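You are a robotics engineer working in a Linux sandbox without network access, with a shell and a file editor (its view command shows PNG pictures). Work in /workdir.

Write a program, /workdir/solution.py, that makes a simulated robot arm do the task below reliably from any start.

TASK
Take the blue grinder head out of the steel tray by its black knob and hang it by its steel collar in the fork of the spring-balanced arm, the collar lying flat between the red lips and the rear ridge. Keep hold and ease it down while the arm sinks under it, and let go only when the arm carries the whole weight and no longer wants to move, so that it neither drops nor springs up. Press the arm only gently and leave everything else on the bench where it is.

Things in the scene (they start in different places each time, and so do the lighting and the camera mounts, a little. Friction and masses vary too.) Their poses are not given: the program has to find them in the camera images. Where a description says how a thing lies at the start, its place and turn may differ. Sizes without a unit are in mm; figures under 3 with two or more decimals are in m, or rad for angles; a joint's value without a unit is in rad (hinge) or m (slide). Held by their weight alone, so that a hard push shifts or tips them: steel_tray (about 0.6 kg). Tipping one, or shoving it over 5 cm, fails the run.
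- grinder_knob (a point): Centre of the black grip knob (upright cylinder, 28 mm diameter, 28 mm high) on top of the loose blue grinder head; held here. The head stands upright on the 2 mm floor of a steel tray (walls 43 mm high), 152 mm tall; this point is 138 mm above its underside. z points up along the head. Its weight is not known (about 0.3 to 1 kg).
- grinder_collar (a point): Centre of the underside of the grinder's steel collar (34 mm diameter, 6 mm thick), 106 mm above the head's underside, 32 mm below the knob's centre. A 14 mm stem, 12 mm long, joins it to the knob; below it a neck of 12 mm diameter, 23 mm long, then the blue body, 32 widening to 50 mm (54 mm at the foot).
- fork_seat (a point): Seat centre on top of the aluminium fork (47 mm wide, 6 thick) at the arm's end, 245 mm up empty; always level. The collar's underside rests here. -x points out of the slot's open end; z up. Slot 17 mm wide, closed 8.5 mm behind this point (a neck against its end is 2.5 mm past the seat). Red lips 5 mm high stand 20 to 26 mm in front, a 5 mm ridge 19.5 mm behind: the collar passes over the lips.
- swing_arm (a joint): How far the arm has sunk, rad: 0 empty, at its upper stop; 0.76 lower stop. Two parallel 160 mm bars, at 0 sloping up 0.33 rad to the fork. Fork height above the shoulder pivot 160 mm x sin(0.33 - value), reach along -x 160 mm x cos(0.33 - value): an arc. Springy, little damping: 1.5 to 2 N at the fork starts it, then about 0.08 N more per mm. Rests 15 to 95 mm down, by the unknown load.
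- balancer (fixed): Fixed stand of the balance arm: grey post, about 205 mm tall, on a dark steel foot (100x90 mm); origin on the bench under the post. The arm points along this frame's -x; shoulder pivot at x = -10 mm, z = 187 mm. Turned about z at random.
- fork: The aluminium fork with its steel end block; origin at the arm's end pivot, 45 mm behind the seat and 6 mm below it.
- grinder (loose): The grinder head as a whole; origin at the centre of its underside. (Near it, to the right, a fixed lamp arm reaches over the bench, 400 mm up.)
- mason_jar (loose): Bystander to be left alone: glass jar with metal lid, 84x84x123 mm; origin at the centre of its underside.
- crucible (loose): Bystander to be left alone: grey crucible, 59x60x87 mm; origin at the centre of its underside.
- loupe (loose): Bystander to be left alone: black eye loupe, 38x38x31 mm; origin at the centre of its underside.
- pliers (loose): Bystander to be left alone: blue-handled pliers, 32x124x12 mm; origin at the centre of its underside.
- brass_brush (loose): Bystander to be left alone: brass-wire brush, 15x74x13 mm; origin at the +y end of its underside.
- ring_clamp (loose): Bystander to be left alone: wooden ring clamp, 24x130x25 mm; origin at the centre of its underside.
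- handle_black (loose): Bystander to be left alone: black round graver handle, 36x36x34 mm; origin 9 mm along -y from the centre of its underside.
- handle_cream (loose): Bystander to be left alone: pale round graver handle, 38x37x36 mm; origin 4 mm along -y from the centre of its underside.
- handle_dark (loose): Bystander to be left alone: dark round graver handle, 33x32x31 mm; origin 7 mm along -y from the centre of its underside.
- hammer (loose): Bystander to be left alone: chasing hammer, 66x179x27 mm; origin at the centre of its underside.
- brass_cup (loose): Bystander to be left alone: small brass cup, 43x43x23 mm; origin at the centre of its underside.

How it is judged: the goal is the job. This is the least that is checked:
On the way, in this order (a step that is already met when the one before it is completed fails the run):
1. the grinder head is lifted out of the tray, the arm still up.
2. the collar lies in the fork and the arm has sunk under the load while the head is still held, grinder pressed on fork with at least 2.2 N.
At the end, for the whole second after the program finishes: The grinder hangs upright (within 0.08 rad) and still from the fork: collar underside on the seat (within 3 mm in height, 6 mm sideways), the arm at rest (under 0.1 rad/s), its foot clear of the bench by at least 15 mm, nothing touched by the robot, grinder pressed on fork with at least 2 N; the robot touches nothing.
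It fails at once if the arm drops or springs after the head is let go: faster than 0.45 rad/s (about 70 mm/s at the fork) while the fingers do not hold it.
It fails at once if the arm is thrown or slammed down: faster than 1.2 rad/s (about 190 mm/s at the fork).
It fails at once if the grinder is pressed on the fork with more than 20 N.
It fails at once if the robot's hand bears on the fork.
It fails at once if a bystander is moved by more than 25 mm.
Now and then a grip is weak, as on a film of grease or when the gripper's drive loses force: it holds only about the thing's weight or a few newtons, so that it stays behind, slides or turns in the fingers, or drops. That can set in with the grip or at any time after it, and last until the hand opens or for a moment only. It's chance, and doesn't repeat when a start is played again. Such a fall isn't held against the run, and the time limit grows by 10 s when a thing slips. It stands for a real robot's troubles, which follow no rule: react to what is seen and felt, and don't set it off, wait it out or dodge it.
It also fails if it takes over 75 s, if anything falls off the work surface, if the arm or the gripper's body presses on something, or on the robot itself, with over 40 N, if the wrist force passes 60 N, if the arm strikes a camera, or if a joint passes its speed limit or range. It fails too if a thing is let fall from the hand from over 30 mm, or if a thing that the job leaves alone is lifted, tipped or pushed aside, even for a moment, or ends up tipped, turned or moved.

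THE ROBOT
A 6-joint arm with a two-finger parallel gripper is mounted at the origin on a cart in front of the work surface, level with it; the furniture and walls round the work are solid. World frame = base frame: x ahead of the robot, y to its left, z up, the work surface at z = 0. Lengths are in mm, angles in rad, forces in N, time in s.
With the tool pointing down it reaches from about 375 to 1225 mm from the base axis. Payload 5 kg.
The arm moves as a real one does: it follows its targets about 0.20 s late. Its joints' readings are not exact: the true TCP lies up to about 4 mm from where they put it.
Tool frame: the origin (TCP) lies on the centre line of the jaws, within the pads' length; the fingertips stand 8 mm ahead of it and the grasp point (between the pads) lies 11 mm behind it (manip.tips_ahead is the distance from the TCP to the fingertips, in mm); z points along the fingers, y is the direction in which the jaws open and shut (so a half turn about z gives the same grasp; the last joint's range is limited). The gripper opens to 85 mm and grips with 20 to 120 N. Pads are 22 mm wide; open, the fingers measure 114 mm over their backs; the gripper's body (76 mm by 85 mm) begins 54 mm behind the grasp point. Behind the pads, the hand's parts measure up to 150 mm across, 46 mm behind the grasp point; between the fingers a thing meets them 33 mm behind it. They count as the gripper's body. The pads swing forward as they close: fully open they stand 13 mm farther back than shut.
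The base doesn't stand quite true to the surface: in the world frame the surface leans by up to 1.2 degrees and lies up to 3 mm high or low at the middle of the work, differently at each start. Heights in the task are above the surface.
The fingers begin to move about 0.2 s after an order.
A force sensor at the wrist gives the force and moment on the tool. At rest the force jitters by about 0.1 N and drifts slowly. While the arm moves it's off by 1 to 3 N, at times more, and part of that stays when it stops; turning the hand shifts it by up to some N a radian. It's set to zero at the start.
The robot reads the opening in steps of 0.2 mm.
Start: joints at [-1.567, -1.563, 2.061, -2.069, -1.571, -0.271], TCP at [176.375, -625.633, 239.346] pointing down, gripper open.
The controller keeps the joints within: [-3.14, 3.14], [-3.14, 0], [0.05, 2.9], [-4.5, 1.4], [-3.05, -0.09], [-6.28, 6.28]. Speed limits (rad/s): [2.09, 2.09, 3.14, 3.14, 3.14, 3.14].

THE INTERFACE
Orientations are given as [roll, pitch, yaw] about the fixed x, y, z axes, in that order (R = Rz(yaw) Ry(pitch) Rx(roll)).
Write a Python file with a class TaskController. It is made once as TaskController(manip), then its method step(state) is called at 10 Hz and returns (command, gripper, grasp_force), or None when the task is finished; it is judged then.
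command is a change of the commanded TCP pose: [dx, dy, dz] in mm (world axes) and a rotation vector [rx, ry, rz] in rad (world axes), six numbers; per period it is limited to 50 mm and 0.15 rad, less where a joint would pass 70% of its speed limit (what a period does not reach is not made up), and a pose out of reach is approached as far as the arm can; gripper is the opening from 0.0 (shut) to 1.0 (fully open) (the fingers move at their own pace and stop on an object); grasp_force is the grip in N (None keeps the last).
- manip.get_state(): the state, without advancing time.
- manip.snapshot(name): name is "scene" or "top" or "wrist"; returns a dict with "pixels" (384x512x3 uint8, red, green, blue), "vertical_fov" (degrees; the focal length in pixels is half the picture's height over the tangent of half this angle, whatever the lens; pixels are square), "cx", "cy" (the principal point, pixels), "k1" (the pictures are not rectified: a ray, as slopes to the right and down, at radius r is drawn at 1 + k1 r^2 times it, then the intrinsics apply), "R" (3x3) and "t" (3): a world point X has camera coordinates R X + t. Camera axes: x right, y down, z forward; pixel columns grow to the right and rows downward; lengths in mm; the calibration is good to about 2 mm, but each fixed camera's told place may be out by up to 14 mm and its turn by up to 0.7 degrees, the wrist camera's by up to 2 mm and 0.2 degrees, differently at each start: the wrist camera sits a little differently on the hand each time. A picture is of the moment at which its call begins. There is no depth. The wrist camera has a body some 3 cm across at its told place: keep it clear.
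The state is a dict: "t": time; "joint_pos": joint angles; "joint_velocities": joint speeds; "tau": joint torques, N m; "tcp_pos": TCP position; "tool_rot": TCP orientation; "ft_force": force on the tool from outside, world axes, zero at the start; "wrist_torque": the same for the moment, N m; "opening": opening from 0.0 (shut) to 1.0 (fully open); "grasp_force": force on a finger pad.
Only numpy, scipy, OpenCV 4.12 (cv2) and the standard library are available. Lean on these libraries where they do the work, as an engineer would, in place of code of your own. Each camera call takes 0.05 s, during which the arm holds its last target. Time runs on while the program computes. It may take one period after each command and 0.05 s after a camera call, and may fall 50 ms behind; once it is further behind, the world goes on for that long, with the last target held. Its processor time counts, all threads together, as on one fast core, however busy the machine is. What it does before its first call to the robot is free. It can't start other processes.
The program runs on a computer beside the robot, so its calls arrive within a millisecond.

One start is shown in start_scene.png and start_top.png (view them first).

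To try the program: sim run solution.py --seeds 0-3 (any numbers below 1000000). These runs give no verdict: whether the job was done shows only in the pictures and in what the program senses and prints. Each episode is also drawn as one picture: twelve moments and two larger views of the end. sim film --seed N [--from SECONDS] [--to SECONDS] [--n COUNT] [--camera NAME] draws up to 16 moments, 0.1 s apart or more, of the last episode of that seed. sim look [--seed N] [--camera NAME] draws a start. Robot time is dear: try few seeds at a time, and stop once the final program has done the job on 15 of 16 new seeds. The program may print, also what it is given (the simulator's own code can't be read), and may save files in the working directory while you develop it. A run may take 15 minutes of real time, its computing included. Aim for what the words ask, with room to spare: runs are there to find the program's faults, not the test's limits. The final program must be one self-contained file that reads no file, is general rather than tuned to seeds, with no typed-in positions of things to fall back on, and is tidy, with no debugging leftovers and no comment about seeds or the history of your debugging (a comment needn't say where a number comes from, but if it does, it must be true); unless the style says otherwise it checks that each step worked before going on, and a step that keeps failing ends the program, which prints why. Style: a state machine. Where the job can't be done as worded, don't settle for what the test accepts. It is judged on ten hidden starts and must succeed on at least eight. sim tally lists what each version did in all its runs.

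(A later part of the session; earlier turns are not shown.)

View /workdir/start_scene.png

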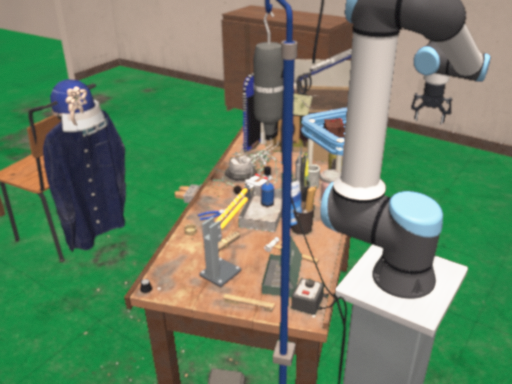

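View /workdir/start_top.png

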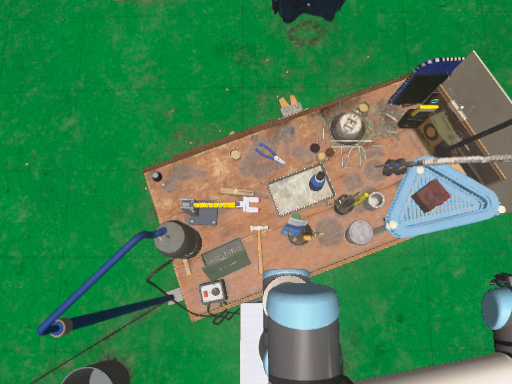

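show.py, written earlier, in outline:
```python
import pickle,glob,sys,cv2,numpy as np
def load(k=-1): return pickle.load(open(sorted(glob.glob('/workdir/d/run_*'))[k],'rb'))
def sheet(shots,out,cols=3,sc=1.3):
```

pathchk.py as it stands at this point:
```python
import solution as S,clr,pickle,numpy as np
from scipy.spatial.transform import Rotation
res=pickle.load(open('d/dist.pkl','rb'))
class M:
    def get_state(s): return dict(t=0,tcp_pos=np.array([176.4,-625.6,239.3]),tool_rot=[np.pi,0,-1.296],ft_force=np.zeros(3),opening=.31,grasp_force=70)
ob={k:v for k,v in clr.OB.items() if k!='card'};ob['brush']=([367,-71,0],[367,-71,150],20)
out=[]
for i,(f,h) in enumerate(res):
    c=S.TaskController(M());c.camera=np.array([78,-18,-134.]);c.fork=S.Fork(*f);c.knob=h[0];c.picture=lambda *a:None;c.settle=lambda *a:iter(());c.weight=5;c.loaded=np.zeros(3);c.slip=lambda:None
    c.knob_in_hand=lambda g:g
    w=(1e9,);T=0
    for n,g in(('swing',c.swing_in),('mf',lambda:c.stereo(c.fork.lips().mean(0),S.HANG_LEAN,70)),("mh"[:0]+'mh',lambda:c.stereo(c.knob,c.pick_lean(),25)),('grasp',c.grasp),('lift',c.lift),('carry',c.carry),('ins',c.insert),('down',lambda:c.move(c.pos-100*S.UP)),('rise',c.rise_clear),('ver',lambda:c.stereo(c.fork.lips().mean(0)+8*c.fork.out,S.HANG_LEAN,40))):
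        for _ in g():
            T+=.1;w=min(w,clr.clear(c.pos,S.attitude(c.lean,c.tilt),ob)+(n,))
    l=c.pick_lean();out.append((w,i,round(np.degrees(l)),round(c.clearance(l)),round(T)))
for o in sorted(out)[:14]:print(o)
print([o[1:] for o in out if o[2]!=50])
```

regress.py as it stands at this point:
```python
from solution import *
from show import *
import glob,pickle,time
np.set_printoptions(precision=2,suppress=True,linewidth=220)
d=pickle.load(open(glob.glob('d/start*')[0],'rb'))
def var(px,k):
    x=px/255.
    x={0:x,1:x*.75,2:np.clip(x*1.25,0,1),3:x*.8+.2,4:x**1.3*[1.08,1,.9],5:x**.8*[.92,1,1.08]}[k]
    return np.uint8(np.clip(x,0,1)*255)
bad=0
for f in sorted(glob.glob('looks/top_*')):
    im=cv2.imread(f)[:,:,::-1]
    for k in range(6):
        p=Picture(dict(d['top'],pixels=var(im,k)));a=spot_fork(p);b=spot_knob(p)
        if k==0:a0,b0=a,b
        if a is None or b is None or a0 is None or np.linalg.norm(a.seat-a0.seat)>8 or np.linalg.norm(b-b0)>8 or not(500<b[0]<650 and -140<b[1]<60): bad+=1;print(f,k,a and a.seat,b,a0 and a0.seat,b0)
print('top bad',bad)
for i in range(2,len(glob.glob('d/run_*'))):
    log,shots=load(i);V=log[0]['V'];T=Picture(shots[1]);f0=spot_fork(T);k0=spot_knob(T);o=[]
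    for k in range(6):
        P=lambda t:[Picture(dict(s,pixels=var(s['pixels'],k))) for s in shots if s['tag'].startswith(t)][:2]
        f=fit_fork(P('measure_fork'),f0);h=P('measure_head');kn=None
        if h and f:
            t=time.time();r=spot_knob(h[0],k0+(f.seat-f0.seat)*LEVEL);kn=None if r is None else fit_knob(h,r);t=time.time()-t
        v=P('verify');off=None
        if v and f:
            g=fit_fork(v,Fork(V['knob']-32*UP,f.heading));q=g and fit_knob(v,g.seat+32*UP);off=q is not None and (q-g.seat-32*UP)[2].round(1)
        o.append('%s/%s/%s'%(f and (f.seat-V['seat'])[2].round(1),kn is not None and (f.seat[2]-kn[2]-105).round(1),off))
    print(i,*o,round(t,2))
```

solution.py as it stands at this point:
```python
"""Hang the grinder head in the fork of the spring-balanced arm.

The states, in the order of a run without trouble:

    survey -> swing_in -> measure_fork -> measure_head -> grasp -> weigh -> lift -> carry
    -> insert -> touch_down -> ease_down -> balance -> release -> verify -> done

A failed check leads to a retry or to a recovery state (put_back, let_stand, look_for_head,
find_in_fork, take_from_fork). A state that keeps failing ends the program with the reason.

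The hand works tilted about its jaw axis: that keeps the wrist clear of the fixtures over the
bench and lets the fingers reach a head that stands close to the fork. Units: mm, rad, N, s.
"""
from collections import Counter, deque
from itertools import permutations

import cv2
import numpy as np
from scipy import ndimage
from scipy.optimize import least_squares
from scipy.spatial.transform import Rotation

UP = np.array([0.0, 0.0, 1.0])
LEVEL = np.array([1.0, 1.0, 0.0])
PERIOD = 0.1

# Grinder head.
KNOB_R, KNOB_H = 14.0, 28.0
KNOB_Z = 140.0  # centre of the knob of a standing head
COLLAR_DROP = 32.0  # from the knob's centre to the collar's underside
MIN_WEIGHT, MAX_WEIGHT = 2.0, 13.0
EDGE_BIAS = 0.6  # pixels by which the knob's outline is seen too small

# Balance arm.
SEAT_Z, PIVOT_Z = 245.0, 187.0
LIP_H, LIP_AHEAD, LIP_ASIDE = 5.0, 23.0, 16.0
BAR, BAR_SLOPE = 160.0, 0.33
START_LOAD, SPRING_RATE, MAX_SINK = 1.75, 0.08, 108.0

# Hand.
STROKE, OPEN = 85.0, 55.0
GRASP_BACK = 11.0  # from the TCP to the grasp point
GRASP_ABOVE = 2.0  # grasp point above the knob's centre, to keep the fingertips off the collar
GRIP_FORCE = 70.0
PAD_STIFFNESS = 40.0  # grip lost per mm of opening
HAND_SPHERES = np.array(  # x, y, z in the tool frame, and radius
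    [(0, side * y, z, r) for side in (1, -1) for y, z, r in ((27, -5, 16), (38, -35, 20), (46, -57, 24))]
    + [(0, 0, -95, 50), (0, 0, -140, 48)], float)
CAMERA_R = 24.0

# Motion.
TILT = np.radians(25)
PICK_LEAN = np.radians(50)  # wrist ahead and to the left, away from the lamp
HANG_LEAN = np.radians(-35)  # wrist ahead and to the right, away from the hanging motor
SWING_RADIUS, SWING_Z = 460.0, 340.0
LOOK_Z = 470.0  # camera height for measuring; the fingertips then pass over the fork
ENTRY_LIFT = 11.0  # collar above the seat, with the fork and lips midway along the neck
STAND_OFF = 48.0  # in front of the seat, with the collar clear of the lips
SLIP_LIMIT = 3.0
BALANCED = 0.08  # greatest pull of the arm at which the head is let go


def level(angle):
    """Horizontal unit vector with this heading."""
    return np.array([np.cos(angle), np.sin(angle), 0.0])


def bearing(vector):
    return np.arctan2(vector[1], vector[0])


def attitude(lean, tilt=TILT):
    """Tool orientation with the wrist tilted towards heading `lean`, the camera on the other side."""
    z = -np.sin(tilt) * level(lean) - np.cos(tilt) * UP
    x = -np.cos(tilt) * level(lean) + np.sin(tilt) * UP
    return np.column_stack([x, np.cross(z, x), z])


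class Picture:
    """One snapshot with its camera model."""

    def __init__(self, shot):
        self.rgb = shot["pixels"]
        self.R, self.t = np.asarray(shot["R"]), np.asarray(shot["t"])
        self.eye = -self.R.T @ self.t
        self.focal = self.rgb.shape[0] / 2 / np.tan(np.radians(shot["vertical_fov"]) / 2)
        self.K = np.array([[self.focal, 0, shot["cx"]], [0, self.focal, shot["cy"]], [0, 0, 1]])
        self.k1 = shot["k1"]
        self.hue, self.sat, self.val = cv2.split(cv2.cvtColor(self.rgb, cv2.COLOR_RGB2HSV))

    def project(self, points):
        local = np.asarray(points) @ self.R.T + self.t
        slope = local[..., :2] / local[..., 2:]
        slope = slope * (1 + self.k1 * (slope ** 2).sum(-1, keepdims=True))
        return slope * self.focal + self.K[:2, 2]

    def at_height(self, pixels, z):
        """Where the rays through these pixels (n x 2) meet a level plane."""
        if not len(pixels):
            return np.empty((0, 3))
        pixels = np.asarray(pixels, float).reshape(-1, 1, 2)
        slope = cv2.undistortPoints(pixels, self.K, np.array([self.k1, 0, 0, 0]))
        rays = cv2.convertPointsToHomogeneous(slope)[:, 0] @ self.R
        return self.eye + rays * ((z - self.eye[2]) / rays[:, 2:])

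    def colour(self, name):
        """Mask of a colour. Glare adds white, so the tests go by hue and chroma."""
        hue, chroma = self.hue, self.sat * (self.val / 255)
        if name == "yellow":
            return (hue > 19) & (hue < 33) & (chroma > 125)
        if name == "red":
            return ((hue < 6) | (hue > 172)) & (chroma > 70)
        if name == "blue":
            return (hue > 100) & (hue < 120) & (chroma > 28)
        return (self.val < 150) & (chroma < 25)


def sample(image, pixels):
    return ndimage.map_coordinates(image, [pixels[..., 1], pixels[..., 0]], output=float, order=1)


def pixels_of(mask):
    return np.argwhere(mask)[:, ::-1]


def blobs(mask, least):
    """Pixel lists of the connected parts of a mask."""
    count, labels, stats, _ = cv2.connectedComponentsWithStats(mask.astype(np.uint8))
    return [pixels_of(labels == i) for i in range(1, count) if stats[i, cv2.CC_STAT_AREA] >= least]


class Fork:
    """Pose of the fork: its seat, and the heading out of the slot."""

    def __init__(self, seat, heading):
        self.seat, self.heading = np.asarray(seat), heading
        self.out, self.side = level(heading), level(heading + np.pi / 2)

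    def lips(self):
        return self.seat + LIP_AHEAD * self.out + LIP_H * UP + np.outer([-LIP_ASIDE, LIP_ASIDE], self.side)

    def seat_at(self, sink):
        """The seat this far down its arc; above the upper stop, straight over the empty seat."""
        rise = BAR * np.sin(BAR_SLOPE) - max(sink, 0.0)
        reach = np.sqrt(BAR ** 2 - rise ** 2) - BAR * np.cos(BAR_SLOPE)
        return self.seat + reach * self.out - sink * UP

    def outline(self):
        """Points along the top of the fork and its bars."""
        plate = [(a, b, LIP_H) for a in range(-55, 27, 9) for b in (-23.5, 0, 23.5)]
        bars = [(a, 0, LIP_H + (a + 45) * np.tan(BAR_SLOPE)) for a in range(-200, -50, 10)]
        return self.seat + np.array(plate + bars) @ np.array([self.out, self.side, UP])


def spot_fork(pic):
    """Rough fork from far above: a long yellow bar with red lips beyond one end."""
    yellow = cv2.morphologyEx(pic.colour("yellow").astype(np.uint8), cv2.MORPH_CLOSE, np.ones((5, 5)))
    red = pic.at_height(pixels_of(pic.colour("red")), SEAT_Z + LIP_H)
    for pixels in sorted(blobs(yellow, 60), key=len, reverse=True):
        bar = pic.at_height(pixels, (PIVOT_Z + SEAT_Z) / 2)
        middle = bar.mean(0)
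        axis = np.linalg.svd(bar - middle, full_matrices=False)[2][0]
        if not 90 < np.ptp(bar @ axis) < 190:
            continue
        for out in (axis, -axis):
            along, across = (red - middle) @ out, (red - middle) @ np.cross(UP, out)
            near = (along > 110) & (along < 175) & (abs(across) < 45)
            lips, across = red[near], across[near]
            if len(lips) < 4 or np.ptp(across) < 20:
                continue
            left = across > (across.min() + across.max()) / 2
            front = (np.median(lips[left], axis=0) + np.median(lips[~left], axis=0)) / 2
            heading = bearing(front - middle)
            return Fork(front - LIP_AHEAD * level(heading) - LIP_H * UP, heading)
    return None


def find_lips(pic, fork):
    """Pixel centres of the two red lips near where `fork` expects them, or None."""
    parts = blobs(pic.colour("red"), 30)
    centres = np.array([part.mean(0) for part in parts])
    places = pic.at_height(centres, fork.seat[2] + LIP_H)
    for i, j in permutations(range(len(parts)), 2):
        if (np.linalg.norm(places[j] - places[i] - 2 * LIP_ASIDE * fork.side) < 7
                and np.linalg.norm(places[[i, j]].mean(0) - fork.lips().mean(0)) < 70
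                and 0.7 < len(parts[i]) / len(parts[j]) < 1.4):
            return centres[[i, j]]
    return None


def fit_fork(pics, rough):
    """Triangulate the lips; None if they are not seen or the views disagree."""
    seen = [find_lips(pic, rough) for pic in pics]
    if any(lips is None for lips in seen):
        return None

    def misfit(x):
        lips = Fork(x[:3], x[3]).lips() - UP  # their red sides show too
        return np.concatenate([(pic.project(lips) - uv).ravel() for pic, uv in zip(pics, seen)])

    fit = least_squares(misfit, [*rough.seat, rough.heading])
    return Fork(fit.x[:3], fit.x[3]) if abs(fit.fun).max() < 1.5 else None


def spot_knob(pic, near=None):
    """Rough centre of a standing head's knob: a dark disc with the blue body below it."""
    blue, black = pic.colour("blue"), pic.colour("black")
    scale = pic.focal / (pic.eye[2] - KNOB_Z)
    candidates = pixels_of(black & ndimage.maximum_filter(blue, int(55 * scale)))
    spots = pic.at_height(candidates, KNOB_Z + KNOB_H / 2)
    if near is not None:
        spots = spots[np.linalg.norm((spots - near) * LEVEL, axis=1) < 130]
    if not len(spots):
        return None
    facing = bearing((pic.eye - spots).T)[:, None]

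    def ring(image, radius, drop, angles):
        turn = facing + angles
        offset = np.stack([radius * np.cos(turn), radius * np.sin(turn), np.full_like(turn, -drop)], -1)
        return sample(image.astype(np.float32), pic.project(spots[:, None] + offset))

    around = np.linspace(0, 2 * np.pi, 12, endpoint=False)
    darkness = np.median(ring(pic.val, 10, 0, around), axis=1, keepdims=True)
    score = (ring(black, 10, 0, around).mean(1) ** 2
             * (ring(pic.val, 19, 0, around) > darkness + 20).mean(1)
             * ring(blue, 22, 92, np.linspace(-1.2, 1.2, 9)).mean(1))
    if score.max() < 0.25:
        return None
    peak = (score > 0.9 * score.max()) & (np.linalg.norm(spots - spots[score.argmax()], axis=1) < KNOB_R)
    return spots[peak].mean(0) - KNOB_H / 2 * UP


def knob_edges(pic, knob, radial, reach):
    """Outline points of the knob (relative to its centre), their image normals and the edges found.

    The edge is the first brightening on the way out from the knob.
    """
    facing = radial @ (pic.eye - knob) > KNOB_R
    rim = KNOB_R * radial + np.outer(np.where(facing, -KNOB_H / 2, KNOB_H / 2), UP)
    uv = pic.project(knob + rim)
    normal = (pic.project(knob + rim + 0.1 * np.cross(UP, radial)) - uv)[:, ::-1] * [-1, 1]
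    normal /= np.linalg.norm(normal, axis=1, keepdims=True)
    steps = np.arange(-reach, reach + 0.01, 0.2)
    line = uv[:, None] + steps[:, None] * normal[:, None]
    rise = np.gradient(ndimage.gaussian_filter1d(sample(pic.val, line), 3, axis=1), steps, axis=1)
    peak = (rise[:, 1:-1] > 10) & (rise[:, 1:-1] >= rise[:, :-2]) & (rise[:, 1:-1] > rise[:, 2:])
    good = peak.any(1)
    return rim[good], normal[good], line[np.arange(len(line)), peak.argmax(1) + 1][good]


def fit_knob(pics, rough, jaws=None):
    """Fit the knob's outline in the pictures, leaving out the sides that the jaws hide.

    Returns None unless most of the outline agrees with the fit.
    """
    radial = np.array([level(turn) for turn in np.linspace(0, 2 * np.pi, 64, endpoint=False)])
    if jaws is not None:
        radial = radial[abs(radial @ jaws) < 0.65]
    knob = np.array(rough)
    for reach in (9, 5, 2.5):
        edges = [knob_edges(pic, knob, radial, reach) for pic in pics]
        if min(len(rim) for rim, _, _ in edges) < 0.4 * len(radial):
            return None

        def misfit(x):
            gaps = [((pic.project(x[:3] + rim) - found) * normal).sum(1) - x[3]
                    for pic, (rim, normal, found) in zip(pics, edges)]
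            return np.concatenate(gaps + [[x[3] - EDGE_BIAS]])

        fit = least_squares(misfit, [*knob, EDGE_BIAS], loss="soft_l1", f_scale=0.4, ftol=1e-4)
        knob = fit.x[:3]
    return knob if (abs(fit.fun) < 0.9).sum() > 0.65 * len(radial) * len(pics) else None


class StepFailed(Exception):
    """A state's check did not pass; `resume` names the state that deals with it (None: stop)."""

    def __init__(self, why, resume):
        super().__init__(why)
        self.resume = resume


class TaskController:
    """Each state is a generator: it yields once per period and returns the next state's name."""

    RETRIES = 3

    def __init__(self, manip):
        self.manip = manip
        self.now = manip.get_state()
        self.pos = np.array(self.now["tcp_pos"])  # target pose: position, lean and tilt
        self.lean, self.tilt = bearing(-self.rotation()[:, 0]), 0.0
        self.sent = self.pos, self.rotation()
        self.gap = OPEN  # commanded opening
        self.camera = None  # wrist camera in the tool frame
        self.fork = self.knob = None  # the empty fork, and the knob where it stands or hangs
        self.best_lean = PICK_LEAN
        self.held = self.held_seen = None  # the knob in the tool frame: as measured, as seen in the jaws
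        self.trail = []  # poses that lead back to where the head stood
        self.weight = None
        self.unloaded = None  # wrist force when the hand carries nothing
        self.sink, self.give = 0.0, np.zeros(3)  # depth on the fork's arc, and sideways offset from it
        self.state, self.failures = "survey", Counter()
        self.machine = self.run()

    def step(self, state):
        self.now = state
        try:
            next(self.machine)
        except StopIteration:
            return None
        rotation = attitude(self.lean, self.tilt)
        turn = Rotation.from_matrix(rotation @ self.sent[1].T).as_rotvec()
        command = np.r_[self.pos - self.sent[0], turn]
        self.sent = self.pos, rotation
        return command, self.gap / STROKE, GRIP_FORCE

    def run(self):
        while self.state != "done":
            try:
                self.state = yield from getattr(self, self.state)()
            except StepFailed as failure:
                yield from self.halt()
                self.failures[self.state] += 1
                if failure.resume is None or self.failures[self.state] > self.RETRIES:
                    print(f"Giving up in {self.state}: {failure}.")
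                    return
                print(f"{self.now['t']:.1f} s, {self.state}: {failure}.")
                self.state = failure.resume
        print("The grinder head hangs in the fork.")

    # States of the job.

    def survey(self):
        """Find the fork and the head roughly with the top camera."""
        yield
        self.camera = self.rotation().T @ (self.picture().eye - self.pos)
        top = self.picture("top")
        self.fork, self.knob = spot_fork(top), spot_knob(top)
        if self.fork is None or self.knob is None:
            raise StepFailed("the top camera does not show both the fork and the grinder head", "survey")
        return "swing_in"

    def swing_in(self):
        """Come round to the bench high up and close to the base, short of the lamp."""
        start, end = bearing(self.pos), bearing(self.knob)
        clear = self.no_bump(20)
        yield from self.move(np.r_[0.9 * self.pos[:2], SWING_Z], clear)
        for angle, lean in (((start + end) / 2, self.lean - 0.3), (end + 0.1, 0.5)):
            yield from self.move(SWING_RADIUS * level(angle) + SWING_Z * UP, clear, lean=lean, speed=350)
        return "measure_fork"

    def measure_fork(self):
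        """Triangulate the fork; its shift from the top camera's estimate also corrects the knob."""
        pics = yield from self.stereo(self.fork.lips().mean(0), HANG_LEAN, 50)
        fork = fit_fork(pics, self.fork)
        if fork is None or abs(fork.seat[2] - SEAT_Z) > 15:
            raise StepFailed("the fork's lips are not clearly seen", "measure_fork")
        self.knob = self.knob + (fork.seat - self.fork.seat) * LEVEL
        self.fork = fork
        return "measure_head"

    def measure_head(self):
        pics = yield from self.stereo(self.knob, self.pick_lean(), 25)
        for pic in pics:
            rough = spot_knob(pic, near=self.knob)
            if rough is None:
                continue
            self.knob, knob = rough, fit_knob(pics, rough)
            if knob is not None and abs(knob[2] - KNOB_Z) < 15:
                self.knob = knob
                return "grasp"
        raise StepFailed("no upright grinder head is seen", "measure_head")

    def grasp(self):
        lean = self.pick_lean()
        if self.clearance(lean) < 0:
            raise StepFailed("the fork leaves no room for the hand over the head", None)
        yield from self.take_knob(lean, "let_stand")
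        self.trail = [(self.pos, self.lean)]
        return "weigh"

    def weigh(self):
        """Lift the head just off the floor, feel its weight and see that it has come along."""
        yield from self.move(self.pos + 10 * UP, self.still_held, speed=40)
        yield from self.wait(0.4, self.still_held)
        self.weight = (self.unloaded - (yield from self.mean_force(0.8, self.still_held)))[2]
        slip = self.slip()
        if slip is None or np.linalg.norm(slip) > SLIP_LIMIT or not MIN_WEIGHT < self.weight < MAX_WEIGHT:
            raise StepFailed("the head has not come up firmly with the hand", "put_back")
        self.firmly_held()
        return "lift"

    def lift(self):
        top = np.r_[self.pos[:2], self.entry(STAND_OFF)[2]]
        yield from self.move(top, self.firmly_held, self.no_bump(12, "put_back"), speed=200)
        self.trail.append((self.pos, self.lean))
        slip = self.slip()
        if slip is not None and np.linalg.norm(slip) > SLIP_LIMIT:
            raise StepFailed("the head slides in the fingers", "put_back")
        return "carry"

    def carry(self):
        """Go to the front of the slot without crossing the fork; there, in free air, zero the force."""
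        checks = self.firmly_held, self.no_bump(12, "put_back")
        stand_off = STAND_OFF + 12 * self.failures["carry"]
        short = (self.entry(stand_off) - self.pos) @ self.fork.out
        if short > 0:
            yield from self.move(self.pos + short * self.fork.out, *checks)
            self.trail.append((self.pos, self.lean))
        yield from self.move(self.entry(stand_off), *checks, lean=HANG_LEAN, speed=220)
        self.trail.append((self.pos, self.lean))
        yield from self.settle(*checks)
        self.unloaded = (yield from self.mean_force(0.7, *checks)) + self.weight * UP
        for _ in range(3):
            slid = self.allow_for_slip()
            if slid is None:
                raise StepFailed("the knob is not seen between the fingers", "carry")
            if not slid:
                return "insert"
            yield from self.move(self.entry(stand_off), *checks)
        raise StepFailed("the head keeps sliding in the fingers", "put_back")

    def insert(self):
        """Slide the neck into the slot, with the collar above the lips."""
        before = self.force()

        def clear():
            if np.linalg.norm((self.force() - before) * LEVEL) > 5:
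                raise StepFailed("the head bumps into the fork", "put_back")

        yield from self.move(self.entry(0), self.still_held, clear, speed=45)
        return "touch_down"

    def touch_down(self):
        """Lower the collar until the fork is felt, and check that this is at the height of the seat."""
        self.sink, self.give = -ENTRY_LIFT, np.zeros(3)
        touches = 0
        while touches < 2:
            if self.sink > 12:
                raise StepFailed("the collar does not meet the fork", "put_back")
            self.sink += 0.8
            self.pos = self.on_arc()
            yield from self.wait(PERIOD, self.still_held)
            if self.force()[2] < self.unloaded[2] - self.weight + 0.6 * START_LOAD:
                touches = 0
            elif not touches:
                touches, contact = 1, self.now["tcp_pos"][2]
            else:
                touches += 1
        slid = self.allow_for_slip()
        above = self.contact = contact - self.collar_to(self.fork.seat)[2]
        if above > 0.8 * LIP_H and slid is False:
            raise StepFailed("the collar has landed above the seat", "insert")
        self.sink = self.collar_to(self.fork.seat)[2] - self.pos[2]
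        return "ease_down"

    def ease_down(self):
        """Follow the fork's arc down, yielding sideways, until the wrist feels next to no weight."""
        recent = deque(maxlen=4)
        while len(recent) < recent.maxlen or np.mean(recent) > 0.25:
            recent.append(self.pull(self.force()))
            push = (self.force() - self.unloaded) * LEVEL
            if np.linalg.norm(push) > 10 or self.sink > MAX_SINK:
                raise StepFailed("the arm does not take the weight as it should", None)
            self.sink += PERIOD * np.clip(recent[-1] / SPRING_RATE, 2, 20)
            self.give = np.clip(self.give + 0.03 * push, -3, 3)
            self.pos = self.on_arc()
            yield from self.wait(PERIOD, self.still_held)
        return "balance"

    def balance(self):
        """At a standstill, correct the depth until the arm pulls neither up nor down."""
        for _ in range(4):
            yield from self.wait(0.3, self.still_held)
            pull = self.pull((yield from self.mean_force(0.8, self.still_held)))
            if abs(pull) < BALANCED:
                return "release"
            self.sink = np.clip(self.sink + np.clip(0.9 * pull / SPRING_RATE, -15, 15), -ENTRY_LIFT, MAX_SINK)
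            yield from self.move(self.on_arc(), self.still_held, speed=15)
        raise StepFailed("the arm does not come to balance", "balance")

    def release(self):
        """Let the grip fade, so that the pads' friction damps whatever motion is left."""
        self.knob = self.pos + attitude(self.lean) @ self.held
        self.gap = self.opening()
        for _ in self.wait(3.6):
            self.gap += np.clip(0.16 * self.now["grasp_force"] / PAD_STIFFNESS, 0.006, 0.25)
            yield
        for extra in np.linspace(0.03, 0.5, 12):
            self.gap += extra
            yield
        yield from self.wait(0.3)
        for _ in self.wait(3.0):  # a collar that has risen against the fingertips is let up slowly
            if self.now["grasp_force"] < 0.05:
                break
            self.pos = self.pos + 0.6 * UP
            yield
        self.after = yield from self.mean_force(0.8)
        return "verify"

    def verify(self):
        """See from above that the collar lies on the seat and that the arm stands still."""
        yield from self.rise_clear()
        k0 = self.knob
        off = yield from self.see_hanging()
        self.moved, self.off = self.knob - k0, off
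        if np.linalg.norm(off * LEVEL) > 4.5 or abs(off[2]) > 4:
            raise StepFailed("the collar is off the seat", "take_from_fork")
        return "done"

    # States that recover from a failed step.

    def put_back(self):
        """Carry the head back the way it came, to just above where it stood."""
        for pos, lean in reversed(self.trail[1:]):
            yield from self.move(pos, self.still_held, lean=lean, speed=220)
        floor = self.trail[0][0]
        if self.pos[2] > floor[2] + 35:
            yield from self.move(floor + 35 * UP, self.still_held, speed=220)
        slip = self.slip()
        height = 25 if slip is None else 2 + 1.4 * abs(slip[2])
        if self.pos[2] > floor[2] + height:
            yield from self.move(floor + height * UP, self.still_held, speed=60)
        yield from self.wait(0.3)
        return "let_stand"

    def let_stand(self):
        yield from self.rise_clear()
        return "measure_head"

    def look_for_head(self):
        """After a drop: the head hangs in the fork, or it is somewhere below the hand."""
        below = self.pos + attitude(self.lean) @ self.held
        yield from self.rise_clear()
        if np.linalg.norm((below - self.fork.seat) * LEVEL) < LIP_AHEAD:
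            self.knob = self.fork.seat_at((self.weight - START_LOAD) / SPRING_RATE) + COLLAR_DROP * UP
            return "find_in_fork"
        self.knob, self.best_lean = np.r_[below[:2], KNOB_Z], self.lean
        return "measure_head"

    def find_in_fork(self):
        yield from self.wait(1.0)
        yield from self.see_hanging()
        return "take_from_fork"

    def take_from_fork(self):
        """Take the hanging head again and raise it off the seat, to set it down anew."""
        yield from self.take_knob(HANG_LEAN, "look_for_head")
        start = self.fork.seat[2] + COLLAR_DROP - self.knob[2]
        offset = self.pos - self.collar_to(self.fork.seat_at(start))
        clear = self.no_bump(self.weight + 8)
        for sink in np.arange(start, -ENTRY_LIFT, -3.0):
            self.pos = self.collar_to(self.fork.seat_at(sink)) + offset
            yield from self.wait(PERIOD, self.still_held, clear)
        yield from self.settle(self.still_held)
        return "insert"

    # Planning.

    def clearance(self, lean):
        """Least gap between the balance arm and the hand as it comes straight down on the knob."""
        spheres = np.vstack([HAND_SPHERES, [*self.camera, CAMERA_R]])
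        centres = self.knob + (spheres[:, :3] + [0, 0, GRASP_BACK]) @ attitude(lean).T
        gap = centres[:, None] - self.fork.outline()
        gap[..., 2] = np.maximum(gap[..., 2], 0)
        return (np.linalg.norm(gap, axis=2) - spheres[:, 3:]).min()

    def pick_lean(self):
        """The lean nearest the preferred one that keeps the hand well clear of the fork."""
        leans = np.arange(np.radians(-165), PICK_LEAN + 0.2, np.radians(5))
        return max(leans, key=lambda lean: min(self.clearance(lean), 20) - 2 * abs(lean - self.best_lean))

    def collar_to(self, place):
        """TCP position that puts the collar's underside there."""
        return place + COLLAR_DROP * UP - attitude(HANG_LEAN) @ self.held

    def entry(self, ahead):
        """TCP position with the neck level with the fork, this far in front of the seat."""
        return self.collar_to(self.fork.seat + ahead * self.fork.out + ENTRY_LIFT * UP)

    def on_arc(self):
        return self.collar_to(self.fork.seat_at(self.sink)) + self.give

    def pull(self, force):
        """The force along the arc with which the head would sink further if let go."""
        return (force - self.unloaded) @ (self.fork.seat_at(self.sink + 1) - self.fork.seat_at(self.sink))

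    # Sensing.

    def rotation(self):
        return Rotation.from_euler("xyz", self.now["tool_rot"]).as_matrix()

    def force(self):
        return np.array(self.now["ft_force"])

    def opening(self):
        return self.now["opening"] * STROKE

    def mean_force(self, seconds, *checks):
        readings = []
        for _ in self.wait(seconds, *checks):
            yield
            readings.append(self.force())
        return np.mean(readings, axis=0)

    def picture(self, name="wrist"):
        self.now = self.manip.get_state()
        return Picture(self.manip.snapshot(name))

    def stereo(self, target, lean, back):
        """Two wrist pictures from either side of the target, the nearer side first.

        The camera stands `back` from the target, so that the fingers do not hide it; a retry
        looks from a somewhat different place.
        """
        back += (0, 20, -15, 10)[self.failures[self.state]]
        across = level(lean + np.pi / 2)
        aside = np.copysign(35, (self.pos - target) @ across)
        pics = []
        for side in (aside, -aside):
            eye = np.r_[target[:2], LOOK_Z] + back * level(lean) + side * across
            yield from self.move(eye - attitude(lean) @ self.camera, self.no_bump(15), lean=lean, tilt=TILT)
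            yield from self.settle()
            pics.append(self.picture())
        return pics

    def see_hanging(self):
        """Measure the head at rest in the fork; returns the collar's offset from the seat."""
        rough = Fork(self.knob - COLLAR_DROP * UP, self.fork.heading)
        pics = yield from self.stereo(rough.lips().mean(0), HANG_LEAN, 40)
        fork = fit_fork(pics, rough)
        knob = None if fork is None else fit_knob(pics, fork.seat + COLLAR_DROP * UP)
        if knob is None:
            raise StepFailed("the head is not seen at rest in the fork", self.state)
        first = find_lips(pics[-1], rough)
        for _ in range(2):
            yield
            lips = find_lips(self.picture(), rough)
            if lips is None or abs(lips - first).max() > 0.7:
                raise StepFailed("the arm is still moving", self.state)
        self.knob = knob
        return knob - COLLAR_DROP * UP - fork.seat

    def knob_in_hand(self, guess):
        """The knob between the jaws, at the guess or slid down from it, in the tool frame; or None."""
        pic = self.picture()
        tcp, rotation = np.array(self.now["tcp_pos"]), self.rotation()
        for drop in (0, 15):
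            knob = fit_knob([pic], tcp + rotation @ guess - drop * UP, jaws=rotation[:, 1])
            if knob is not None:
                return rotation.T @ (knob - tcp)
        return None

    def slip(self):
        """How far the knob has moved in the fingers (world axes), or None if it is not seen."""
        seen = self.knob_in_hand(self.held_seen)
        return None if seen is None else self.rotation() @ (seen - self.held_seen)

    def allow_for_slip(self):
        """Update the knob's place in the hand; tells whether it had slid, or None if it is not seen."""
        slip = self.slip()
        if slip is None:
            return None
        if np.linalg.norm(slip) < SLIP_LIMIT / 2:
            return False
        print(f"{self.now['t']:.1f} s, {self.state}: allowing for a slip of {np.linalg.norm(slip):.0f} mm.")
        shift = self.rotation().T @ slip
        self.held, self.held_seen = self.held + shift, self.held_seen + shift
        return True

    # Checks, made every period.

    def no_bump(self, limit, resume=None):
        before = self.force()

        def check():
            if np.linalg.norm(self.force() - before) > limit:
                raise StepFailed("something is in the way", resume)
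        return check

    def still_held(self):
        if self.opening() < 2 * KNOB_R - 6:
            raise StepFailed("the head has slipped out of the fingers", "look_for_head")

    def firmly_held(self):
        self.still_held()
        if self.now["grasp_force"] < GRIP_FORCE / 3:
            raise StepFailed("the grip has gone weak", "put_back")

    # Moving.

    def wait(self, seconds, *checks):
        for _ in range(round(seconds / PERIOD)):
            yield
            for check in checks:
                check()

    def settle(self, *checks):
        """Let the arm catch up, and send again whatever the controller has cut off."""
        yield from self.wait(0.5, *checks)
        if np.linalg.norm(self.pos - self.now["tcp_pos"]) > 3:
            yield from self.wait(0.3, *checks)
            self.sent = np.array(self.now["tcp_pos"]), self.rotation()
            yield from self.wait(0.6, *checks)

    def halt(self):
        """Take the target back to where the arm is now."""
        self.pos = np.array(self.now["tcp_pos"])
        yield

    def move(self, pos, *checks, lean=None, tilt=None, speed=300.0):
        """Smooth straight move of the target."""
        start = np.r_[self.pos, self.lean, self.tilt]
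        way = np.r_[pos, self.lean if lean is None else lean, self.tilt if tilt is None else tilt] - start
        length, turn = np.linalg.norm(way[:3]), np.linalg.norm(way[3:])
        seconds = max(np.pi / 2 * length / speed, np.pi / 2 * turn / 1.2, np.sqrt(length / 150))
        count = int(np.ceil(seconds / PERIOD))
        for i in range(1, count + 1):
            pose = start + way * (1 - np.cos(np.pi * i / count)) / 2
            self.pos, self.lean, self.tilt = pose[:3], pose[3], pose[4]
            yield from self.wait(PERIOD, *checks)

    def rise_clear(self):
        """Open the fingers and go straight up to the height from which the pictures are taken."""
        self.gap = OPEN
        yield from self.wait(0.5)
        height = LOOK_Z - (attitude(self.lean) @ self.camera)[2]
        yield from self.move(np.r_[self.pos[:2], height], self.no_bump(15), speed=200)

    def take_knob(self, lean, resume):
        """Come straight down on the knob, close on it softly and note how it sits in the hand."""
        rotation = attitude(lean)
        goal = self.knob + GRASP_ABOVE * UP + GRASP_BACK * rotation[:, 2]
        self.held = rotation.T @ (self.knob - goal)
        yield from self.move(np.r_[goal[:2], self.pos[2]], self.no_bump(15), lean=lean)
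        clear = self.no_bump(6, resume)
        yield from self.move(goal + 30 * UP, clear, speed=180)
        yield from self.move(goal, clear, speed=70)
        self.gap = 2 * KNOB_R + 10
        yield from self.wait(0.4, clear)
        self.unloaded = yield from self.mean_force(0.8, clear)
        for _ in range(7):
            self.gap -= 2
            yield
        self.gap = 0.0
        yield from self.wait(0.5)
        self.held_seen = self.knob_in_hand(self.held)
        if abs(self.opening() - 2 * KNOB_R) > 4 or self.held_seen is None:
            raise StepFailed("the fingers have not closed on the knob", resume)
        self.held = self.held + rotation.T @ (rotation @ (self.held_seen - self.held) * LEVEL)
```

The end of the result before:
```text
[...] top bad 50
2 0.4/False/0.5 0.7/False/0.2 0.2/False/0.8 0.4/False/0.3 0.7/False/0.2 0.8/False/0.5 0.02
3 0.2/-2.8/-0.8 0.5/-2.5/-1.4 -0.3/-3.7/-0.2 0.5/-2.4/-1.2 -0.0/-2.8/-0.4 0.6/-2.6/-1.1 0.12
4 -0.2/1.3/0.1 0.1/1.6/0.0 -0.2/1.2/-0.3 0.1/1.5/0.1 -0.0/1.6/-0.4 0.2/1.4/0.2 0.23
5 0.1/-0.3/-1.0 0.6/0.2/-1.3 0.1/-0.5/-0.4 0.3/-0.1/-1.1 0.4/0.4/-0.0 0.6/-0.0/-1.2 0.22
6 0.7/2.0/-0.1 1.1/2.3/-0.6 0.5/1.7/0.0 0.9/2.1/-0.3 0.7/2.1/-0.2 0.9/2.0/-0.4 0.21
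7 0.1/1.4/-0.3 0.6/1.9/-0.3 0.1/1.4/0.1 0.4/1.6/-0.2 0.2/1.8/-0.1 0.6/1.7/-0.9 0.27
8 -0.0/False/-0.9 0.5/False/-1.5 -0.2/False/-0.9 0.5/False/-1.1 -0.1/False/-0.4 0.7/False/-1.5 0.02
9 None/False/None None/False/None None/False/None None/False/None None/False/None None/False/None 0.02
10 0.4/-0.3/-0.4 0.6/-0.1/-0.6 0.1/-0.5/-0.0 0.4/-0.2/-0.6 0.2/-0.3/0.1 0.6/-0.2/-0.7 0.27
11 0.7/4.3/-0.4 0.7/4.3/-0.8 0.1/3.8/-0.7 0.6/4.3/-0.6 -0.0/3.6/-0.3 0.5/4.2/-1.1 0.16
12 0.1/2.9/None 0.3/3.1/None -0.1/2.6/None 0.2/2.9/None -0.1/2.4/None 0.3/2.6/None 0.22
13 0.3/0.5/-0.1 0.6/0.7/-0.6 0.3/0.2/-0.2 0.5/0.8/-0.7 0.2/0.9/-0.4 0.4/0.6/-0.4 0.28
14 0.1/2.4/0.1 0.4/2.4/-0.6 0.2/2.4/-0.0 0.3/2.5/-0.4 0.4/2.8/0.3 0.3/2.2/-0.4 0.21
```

```bash
cd /workdir; python3 - <<'E'
s=open('solution.py').read()
def rep(a,b):
    global s
    assert s.count(a)==1,(s.count(a),a);s=s.replace(a,b)
rep('''a dark disc with the blue body below it."""''','''a dark disc on a blue body, with no blue around that."""''')
rep('''    candidates = pixels_of(black & ndimage.maximum_filter(blue, int(55 * scale)))
''','''    stride = max(1, round(2.5 * scale))
    candidates = stride * pixels_of((black & ndimage.maximum_filter(blue, int(55 * scale)))[::stride, ::stride])
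''')
rep('''    darkness = np.median(ring(pic.val, 10, 0, around), axis=1, keepdims=True)
    score = (ring(black, 10, 0, around).mean(1) ** 2
             * (ring(pic.val, 19, 0, around) > darkness + 20).mean(1)
             * ring(blue, 22, 92, np.linspace(-1.2, 1.2, 9)).mean(1))
''','''    darkness = np.median(ring(pic.val, 8, 0, around), axis=1, keepdims=True)
    score = (ring(black, 8, 0, around).mean(1)
             * (ring(pic.val, 19, 0, around) > darkness + 20).mean(1)
             * ring(blue, 22, 92, np.linspace(-1.2, 1.2, 9)).mean(1)
             * (1 - ring(blue, 45, 92, around).mean(1)) ** 2)
    global DBG; DBG = score.max(), score[np.linalg.norm(spots - spots[score.argmax()], axis=1) > 50].max(initial=0)
''')
open('solution.py','w').write(s)
r=open('regress.py').read().replace("from show","import solution\nfrom show").replace("        if k==0:a0","        SC.append(solution.DBG+(f,k))\n        if k==0:a0").replace("bad=0","bad=0;SC=[]").replace("print('top bad',bad)","print('top bad',bad);print(*['%.2f %.2f %s %d;'%x for x in sorted(SC,key=lambda x:x[0]-x[1])[:10]])")
open('regress.py','w').write(r)
E
python3 regress.py
```

```text
looks/top_16.png 5 [460.61 201.65 245.  ] [147.7  705.43 140.  ] [459.98 200.89 245.  ] [566.04 -45.59 140.  ]
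looks/top_17.png 5 [464.09  59.46 245.  ] [716.31  41.08 140.  ] [463.47  58.77 245.  ] [569.55 -35.78 140.  ]
looks/top_43.png 5 [667.02  60.12 245.  ] [258.87  58.79 140.  ] [665.62  60.16 245.  ] [583.5  -75.92 140.  ]
looks/top_48.png 5 [585.87  39.58 245.  ] [243.64  44.4  140.  ] [585.23  38.91 245.  ] [534.54  -3.56 140.  ]
looks/top_5.png 5 [502.28  25.5  245.  ] [465.26 230.8  140.  ] [502.21  26.18 245.  ] [558.34 -11.71 140.  ]
looks/top_51.png 5 [603.35 154.17 245.  ] [609.65 341.91 140.  ] [602.06 154.14 245.  ] [586.87  -9.78 140.  ]
looks/top_58.png 4 None [569.83 -12.66 140.  ] [449.84 147.07 245.  ] [569.83 -12.66 140.  ]
top bad 7
0.35 0.33 looks/top_34.png 5; 0.33 0.28 looks/top_5.png 5; 0.39 0.34 looks/top_51.png 5; 0.31 0.26 looks/top_16.png 5; 0.38 0.32 looks/top_19.png 5; 0.41 0.31 looks/top_17.png 5; 0.42 0.31 looks/top_39.png 5; 0.47 0.34 looks/top_48.png 5; 0.62 0.48 looks/top_25.png 3; 0.53 0.39 looks/top_46.png 5;
2 0.4/0.5/0.5 0.7/0.8/0.2 0.2/-0.2/0.8 0.4/0.5/0.3 0.7/1.1/0.2 0.8/False/0.5 0.04
3 0.2/-2.8/-0.8 0.5/-2.5/-1.4 -0.3/-3.6/-0.2 0.5/-2.5/-1.2 -0.0/-2.9/-0.4 0.6/-2.7/-1.1 0.07
4 -0.2/1.3/0.1 0.1/1.5/0.0 -0.2/1.2/-0.3 0.1/1.5/0.1 -0.0/1.6/-0.4 0.2/1.4/0.2 0.07
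5 0.1/-0.3/-1.0 0.6/0.2/-1.3 0.1/-0.5/-0.4 0.3/-0.1/-1.1 0.4/0.4/-0.0 0.6/-0.0/-1.2 0.06
6 0.7/2.1/-0.1 1.1/2.5/-0.6 0.5/1.9/0.0 0.9/2.3/-0.3 0.7/2.0/-0.2 0.9/2.0/-0.4 0.05
7 0.1/1.4/-0.3 0.6/1.9/-0.3 0.1/1.3/0.1 0.4/1.6/-0.2 0.2/1.8/-0.1 0.6/1.7/-0.9 0.06
8 -0.0/-0.1/-0.9 0.5/0.3/-1.5 -0.2/-0.3/-0.9 0.5/0.4/-1.1 -0.1/-0.3/-0.4 0.7/0.3/-1.5 0.06
9 None/False/None None/False/None None/False/None None/False/None None/False/None None/False/None 0.06
10 0.4/-0.3/-0.4 0.6/-0.1/-0.6 0.1/-0.5/-0.0 0.4/-0.2/-0.6 0.2/-0.3/0.1 0.6/-0.3/-0.7 0.07
11 0.7/4.4/-0.4 0.7/4.3/-0.8 0.1/3.8/-0.7 0.6/4.2/-0.6 -0.0/3.6/-0.3 0.5/4.2/-1.1 0.05
12 0.1/2.9/None 0.3/3.1/None -0.1/2.6/None 0.2/2.9/None -0.1/2.4/None 0.3/2.6/None 0.06
13 0.3/0.5/-0.1 0.6/0.9/-0.6 0.3/0.3/-0.2 0.5/0.8/-0.7 0.2/0.9/-0.4 0.4/0.6/-0.4 0.06
14 0.1/2.4/0.1 0.4/2.4/-0.6 0.2/2.4/-0.0 0.3/2.3/-0.4 0.4/2.8/0.3 0.3/2.4/-0.4 0.07
```

```bash
cd /workdir; sed -i 's/return (hue > 100) & (hue < 120) & (chroma > 28)/return (hue > 100) \& (hue < 120) \& (chroma > 28) \& (self.sat > 60)/' solution.py; python3 regress.py; python3 - <<'E'
from solution import *
import pickle,glob
d=pickle.load(open(glob.glob('d/start*')[0],'rb'))
im=cv2.imread('looks/top_58.png')[:,:,::-1];x=np.uint8(np.clip((im/255.)**1.3*[1.08,1,.9],0,1)*255)
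o=[]
for i in(im,x):
    p=Picture(dict(d['top'],pixels=i.copy()));v=i.copy();v[p.colour('red')]=(255,0,255);v[p.colour('yellow')]=(0,255,255);o.append(cv2.resize(v[130:270,130:330,::-1],None,fx=4,fy=4,interpolation=0))
cv2.imwrite('m1.png',np.hstack(o))
E
```

View /workdir/m1.png

```text
looks/top_58.png 4 None [569.83 -12.66 140.  ] [449.84 147.07 245.  ] [569.83 -12.66 140.  ]
top bad 1
0.44 0.27 looks/top_6.png 4; 0.77 0.55 looks/top_21.png 1; 0.75 0.51 looks/top_25.png 1; 0.61 0.36 looks/top_25.png 3; 0.53 0.28 looks/top_6.png 3; 0.80 0.53 looks/top_22.png 1; 0.62 0.34 looks/top_42.png 1; 0.54 0.26 looks/top_17.png 3; 0.84 0.56 looks/top_58.png 1; 0.85 0.54 looks/top_25.png 0;
2 0.4/0.5/0.5 0.7/0.8/0.2 0.2/-0.2/0.8 0.4/0.6/0.3 0.7/1.1/0.2 0.8/0.7/0.5 0.08
3 0.2/-2.7/-0.8 0.5/-2.5/-1.4 -0.3/-3.7/-0.2 0.5/-2.5/-1.2 -0.0/-2.9/-0.4 0.6/-2.7/-1.1 0.04
4 -0.2/1.3/0.1 0.1/1.5/0.0 -0.2/1.2/-0.3 0.1/1.5/0.1 -0.0/1.6/-0.4 0.2/1.4/0.2 0.05
5 0.1/-0.3/-1.0 0.6/0.2/-1.3 0.1/-0.5/-0.4 0.3/-0.1/-1.1 0.4/0.4/-0.0 0.6/-0.0/-1.2 0.04
6 0.7/2.2/-0.1 1.1/2.5/-0.6 0.5/1.9/0.0 0.9/2.2/-0.3 0.7/2.0/-0.2 0.9/2.0/-0.4 0.03
7 0.1/1.4/-0.3 0.6/1.9/-0.3 0.1/1.4/0.1 0.4/1.6/-0.2 0.2/1.8/-0.1 0.6/1.7/-0.9 0.04
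8 -0.0/-0.1/-0.9 0.5/0.3/-1.5 -0.2/-0.3/-0.9 0.5/0.4/-1.1 -0.1/-0.3/-0.4 0.7/0.4/-1.5 0.04
9 None/False/None None/False/None None/False/None None/False/None None/False/None None/False/None 0.04
10 0.4/-0.3/-0.4 0.6/-0.1/-0.6 0.1/-0.5/-0.0 0.4/-0.2/-0.6 0.2/-0.3/0.1 0.6/-0.2/-0.7 0.04
11 0.7/4.4/-0.4 0.7/4.3/-0.8 0.1/3.8/-0.7 0.6/4.2/-0.6 -0.0/3.6/-0.3 0.5/4.2/-1.1 0.04
12 0.1/2.9/None 0.3/3.1/None -0.1/2.6/None 0.2/2.9/None -0.1/2.4/None 0.3/2.6/None 0.04
13 0.3/0.5/-0.1 0.6/0.9/-0.6 0.3/0.3/-0.2 0.5/0.8/-0.7 0.2/0.9/-0.4 0.4/0.6/-0.4 0.04
14 0.1/2.4/0.1 0.4/2.4/-0.6 0.2/2.4/-0.0 0.3/2.3/-0.4 0.4/2.8/0.3 0.3/2.4/-0.4 0.06
```

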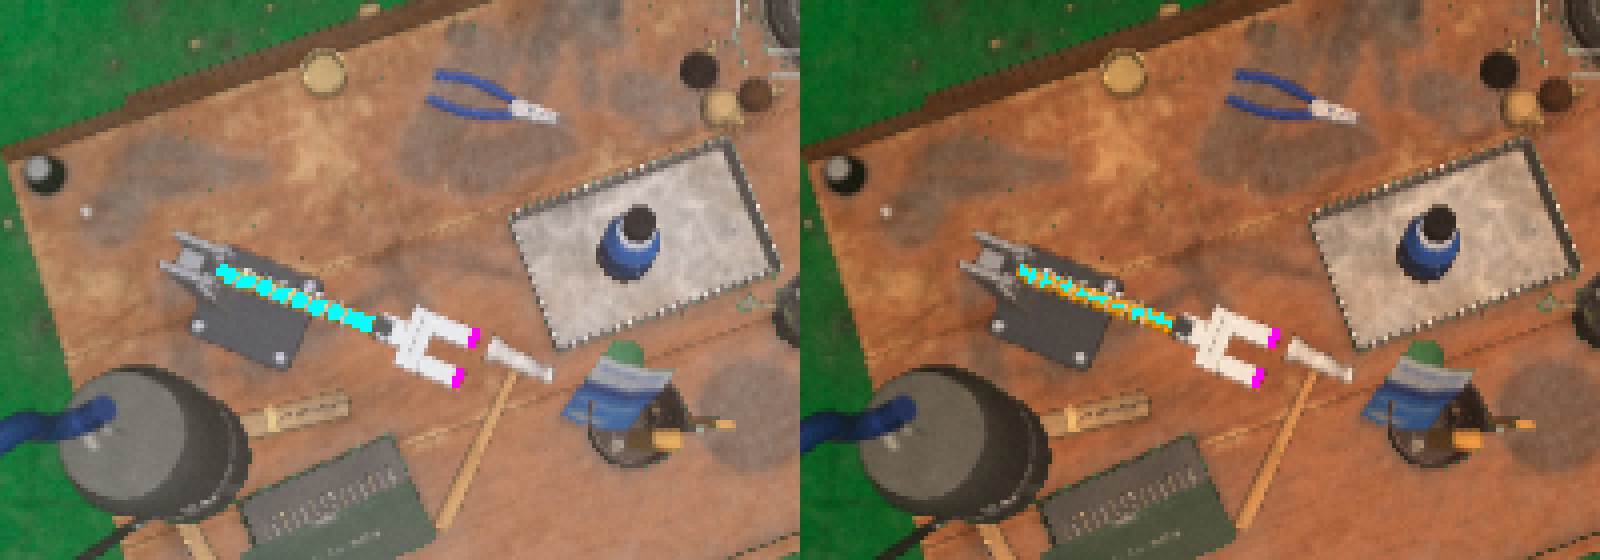

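```bash
cd /workdir; sed -i 's/return (hue > 19) & (hue < 33) & (chroma > 125)/return (hue > 17) \& (hue < 33) \& (chroma > 125)/' solution.py; for s in $(seq 200 279); do f=$(sim look --seed $s --camera top | awk '{print $2}'); mv $f looks/top_$s.png; done; python3 regress.py | head -12; sed -i '/global DBG/d' solution.py; sed -i 's/SC.append(solution.DBG+(f,k))/pass/' regress.py
cat > fault.txt <<'E'

_W=TaskController
class TaskController(_W):
    """Development only: loosens the fingers for a while in a chosen state."""
    n=0;fired=False;closed=False
    def step(s,st):
        r=super().step(st)
        if r is None: return r
        if s.state==F_STATE and not s.fired: s.n+=1
        if s.n>=F_AT and not s.fired:
            s.k=getattr(s,'k',0)+1
            if s.k>F_LEN or s.gap>40: s.fired=True
            elif st['opening']*85<F_GAP+.6 and st['grasp_force']<.01 and s.k>6 and F_LEN>10: s.fired=True
            else: r=(r[0],max(r[1],F_GAP/85),r[2])
        return r
E
cat > gof.sh <<'E'
(cat solution.py wrap.txt; echo "F_STATE,F_AT,F_LEN,F_GAP='$2',$3,$4,$5"; cat fault.txt) > devf.py; sim run devf.py --seeds $1 | grep -v '^1 run'
E
bash gof.sh 106 weigh 1 40 27.9; bash gof.sh 108 touch_down 2 12 28.3
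```

```text
looks/top_210.png 0 [671.8  124.41 245.  ] [ 444.71 -138.61  140.  ] [671.8  124.41 245.  ] [ 444.71 -138.61  140.  ]
looks/top_210.png 1 [673.12 124.37 245.  ] [ 445.24 -139.17  140.  ] [671.8  124.41 245.  ] [ 444.71 -138.61  140.  ]
looks/top_210.png 2 [672.44 124.38 245.  ] [ 444.71 -138.61  140.  ] [671.8  124.41 245.  ] [ 444.71 -138.61  140.  ]
looks/top_210.png 3 [672.41 124.38 245.  ] [ 445.24 -139.17  140.  ] [671.8  124.41 245.  ] [ 444.71 -138.61  140.  ]
looks/top_210.png 4 [671.26 124.46 245.  ] [ 443.95 -138.46  140.  ] [671.8  124.41 245.  ] [ 444.71 -138.61  140.  ]
looks/top_210.png 5 [672.38 124.37 245.  ] [ 445.24 -139.17  140.  ] [671.8  124.41 245.  ] [ 444.71 -138.61  140.  ]
looks/top_219.png 4 [488.62 187.15 245.  ] [ 586.84 -584.64  140.  ] [488.62 187.15 245.  ] [570.     0.55 140.  ]
looks/top_220.png 4 [460.73 181.53 245.  ] None [460.7  181.54 245.  ] [569.06 -75.42 140.  ]
looks/top_268.png 0 [517.83 177.27 245.  ] [659.38  50.07 140.  ] [517.83 177.27 245.  ] [659.38  50.07 140.  ]
looks/top_268.png 1 [517.93 177.25 245.  ] [659.38  50.07 140.  ] [517.83 177.27 245.  ] [659.38  50.07 140.  ]
looks/top_268.png 2 [517.82 177.27 245.  ] [659.38  50.07 140.  ] [517.83 177.27 245.  ] [659.38  50.07 140.  ]
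looks/top_268.png 3 [517.87 177.26 245.  ] [659.38  50.07 140.  ] [517.83 177.27 245.  ] [659.38  50.07 140.  ]
seed 106: ran (54.9 s)
  peaks (forces smoothed over 0.04 s; joint_speed as a share of its limit): {'wrist_N': 8.6, 'joint_speed': 0.56}
  printed:
    slip weigh [ 0.04  0.03 -9.3 ]; 18.2 s, weigh: the head has not come up firmly with the hand.
    slip put_back [ 0.03  0.04 -9.37]; slip weigh [-0.02  0.01 -0.07]; slip lift [ 0.18 -0.07  0.05]; slip carry [-0.01 -0.13  0.16]; slip touch_down [-0.05 -0.07  0.44]; The grinder head hangs in the fork.
    lean=-0.61 knob=[522.51 127.52 199.01] best_lean=0.87 held=[-0.9  -0.45 -9.21] held_seen=[-1.87 -0.45 -7.13] weight=7.8 unloaded=[ 0.28 -0.7   0.05] sink=74.92 give=[0.31 0.99 0.  ] contact=0.1 after=[ 0.27 -0.56  0.03] moved=[-0.74 -0.31 -1.48] off=[-0.96 -0.41  0.16] seat=[523.54 133.78 243.41] heading=-1.66
    survey@0.0 swing_in@0.1 measure_fork@4.1 measure_head@7.5 grasp@11.2 weigh@16.4 put_back@18.2 let_stand@18.6 measure_head@20.4 grasp@22.9 weigh@28.1 lift@29.7 carry@30.9 insert@34.2 touch_down@36.0 ease_down@37.5 balance@42.2 release@43.3 verify@49.2 done@53.5
seed 106 drawn, picture: /workdir/pics/film_17_106.png
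seed 108: ran (56.55 s)
  peaks (forces smoothed over 0.04 s; joint_speed as a share of its limit): {'wrist_N': 6.08, 'joint_speed': 0.58}
  printed:
    slip weigh [ 0.02  0.01 -0.29]; slip lift [ 0.03 -0.01 -0.05]; slip carry [-0.06 -0.12  0.33]; slip touch_down [  2.1   -4.78 -44.59]; 24.7 s, touch_down: allowing for a slip of 45 mm.
    25.4 s, ease_down: the head has slipped out of the fingers.
    slip touch_down [-0.04 -0.01  0.07]; The grinder head hangs in the fork.
    lean=-0.61 knob=[558.32  91.97 228.78] best_lean=0.87 held=[-1.02 -0.83 -9.27] held_seen=[-2.16 -0.83 -6.84] weight=5.56 unloaded=[-0.02 -0.52 -0.09] sink=46.2 give=[0.3  0.45 0.  ] contact=0.25 after=[-0.12 -0.5  -0.05] moved=[-0.9  -0.13 -0.83] off=[-1.52 -0.08 -0.46] seat=[560.27 100.07 243.81] heading=-1.73
    survey@0.0 swing_in@0.1 measure_fork@4.0 measure_head@7.3 grasp@11.2 weigh@16.3 lift@17.9 carry@19.2 insert@22.4 touch_down@24.2 ease_down@24.7 look_for_head@25.4 find_in_fork@26.4 take_from_fork@30.3 insert@37.5 touch_down@37.7 ease_down@39.3 balance@42.6 release@45.1 verify@51.0 done@55.2
seed 108 drawn, picture: /workdir/pics/film_18_108.png
```

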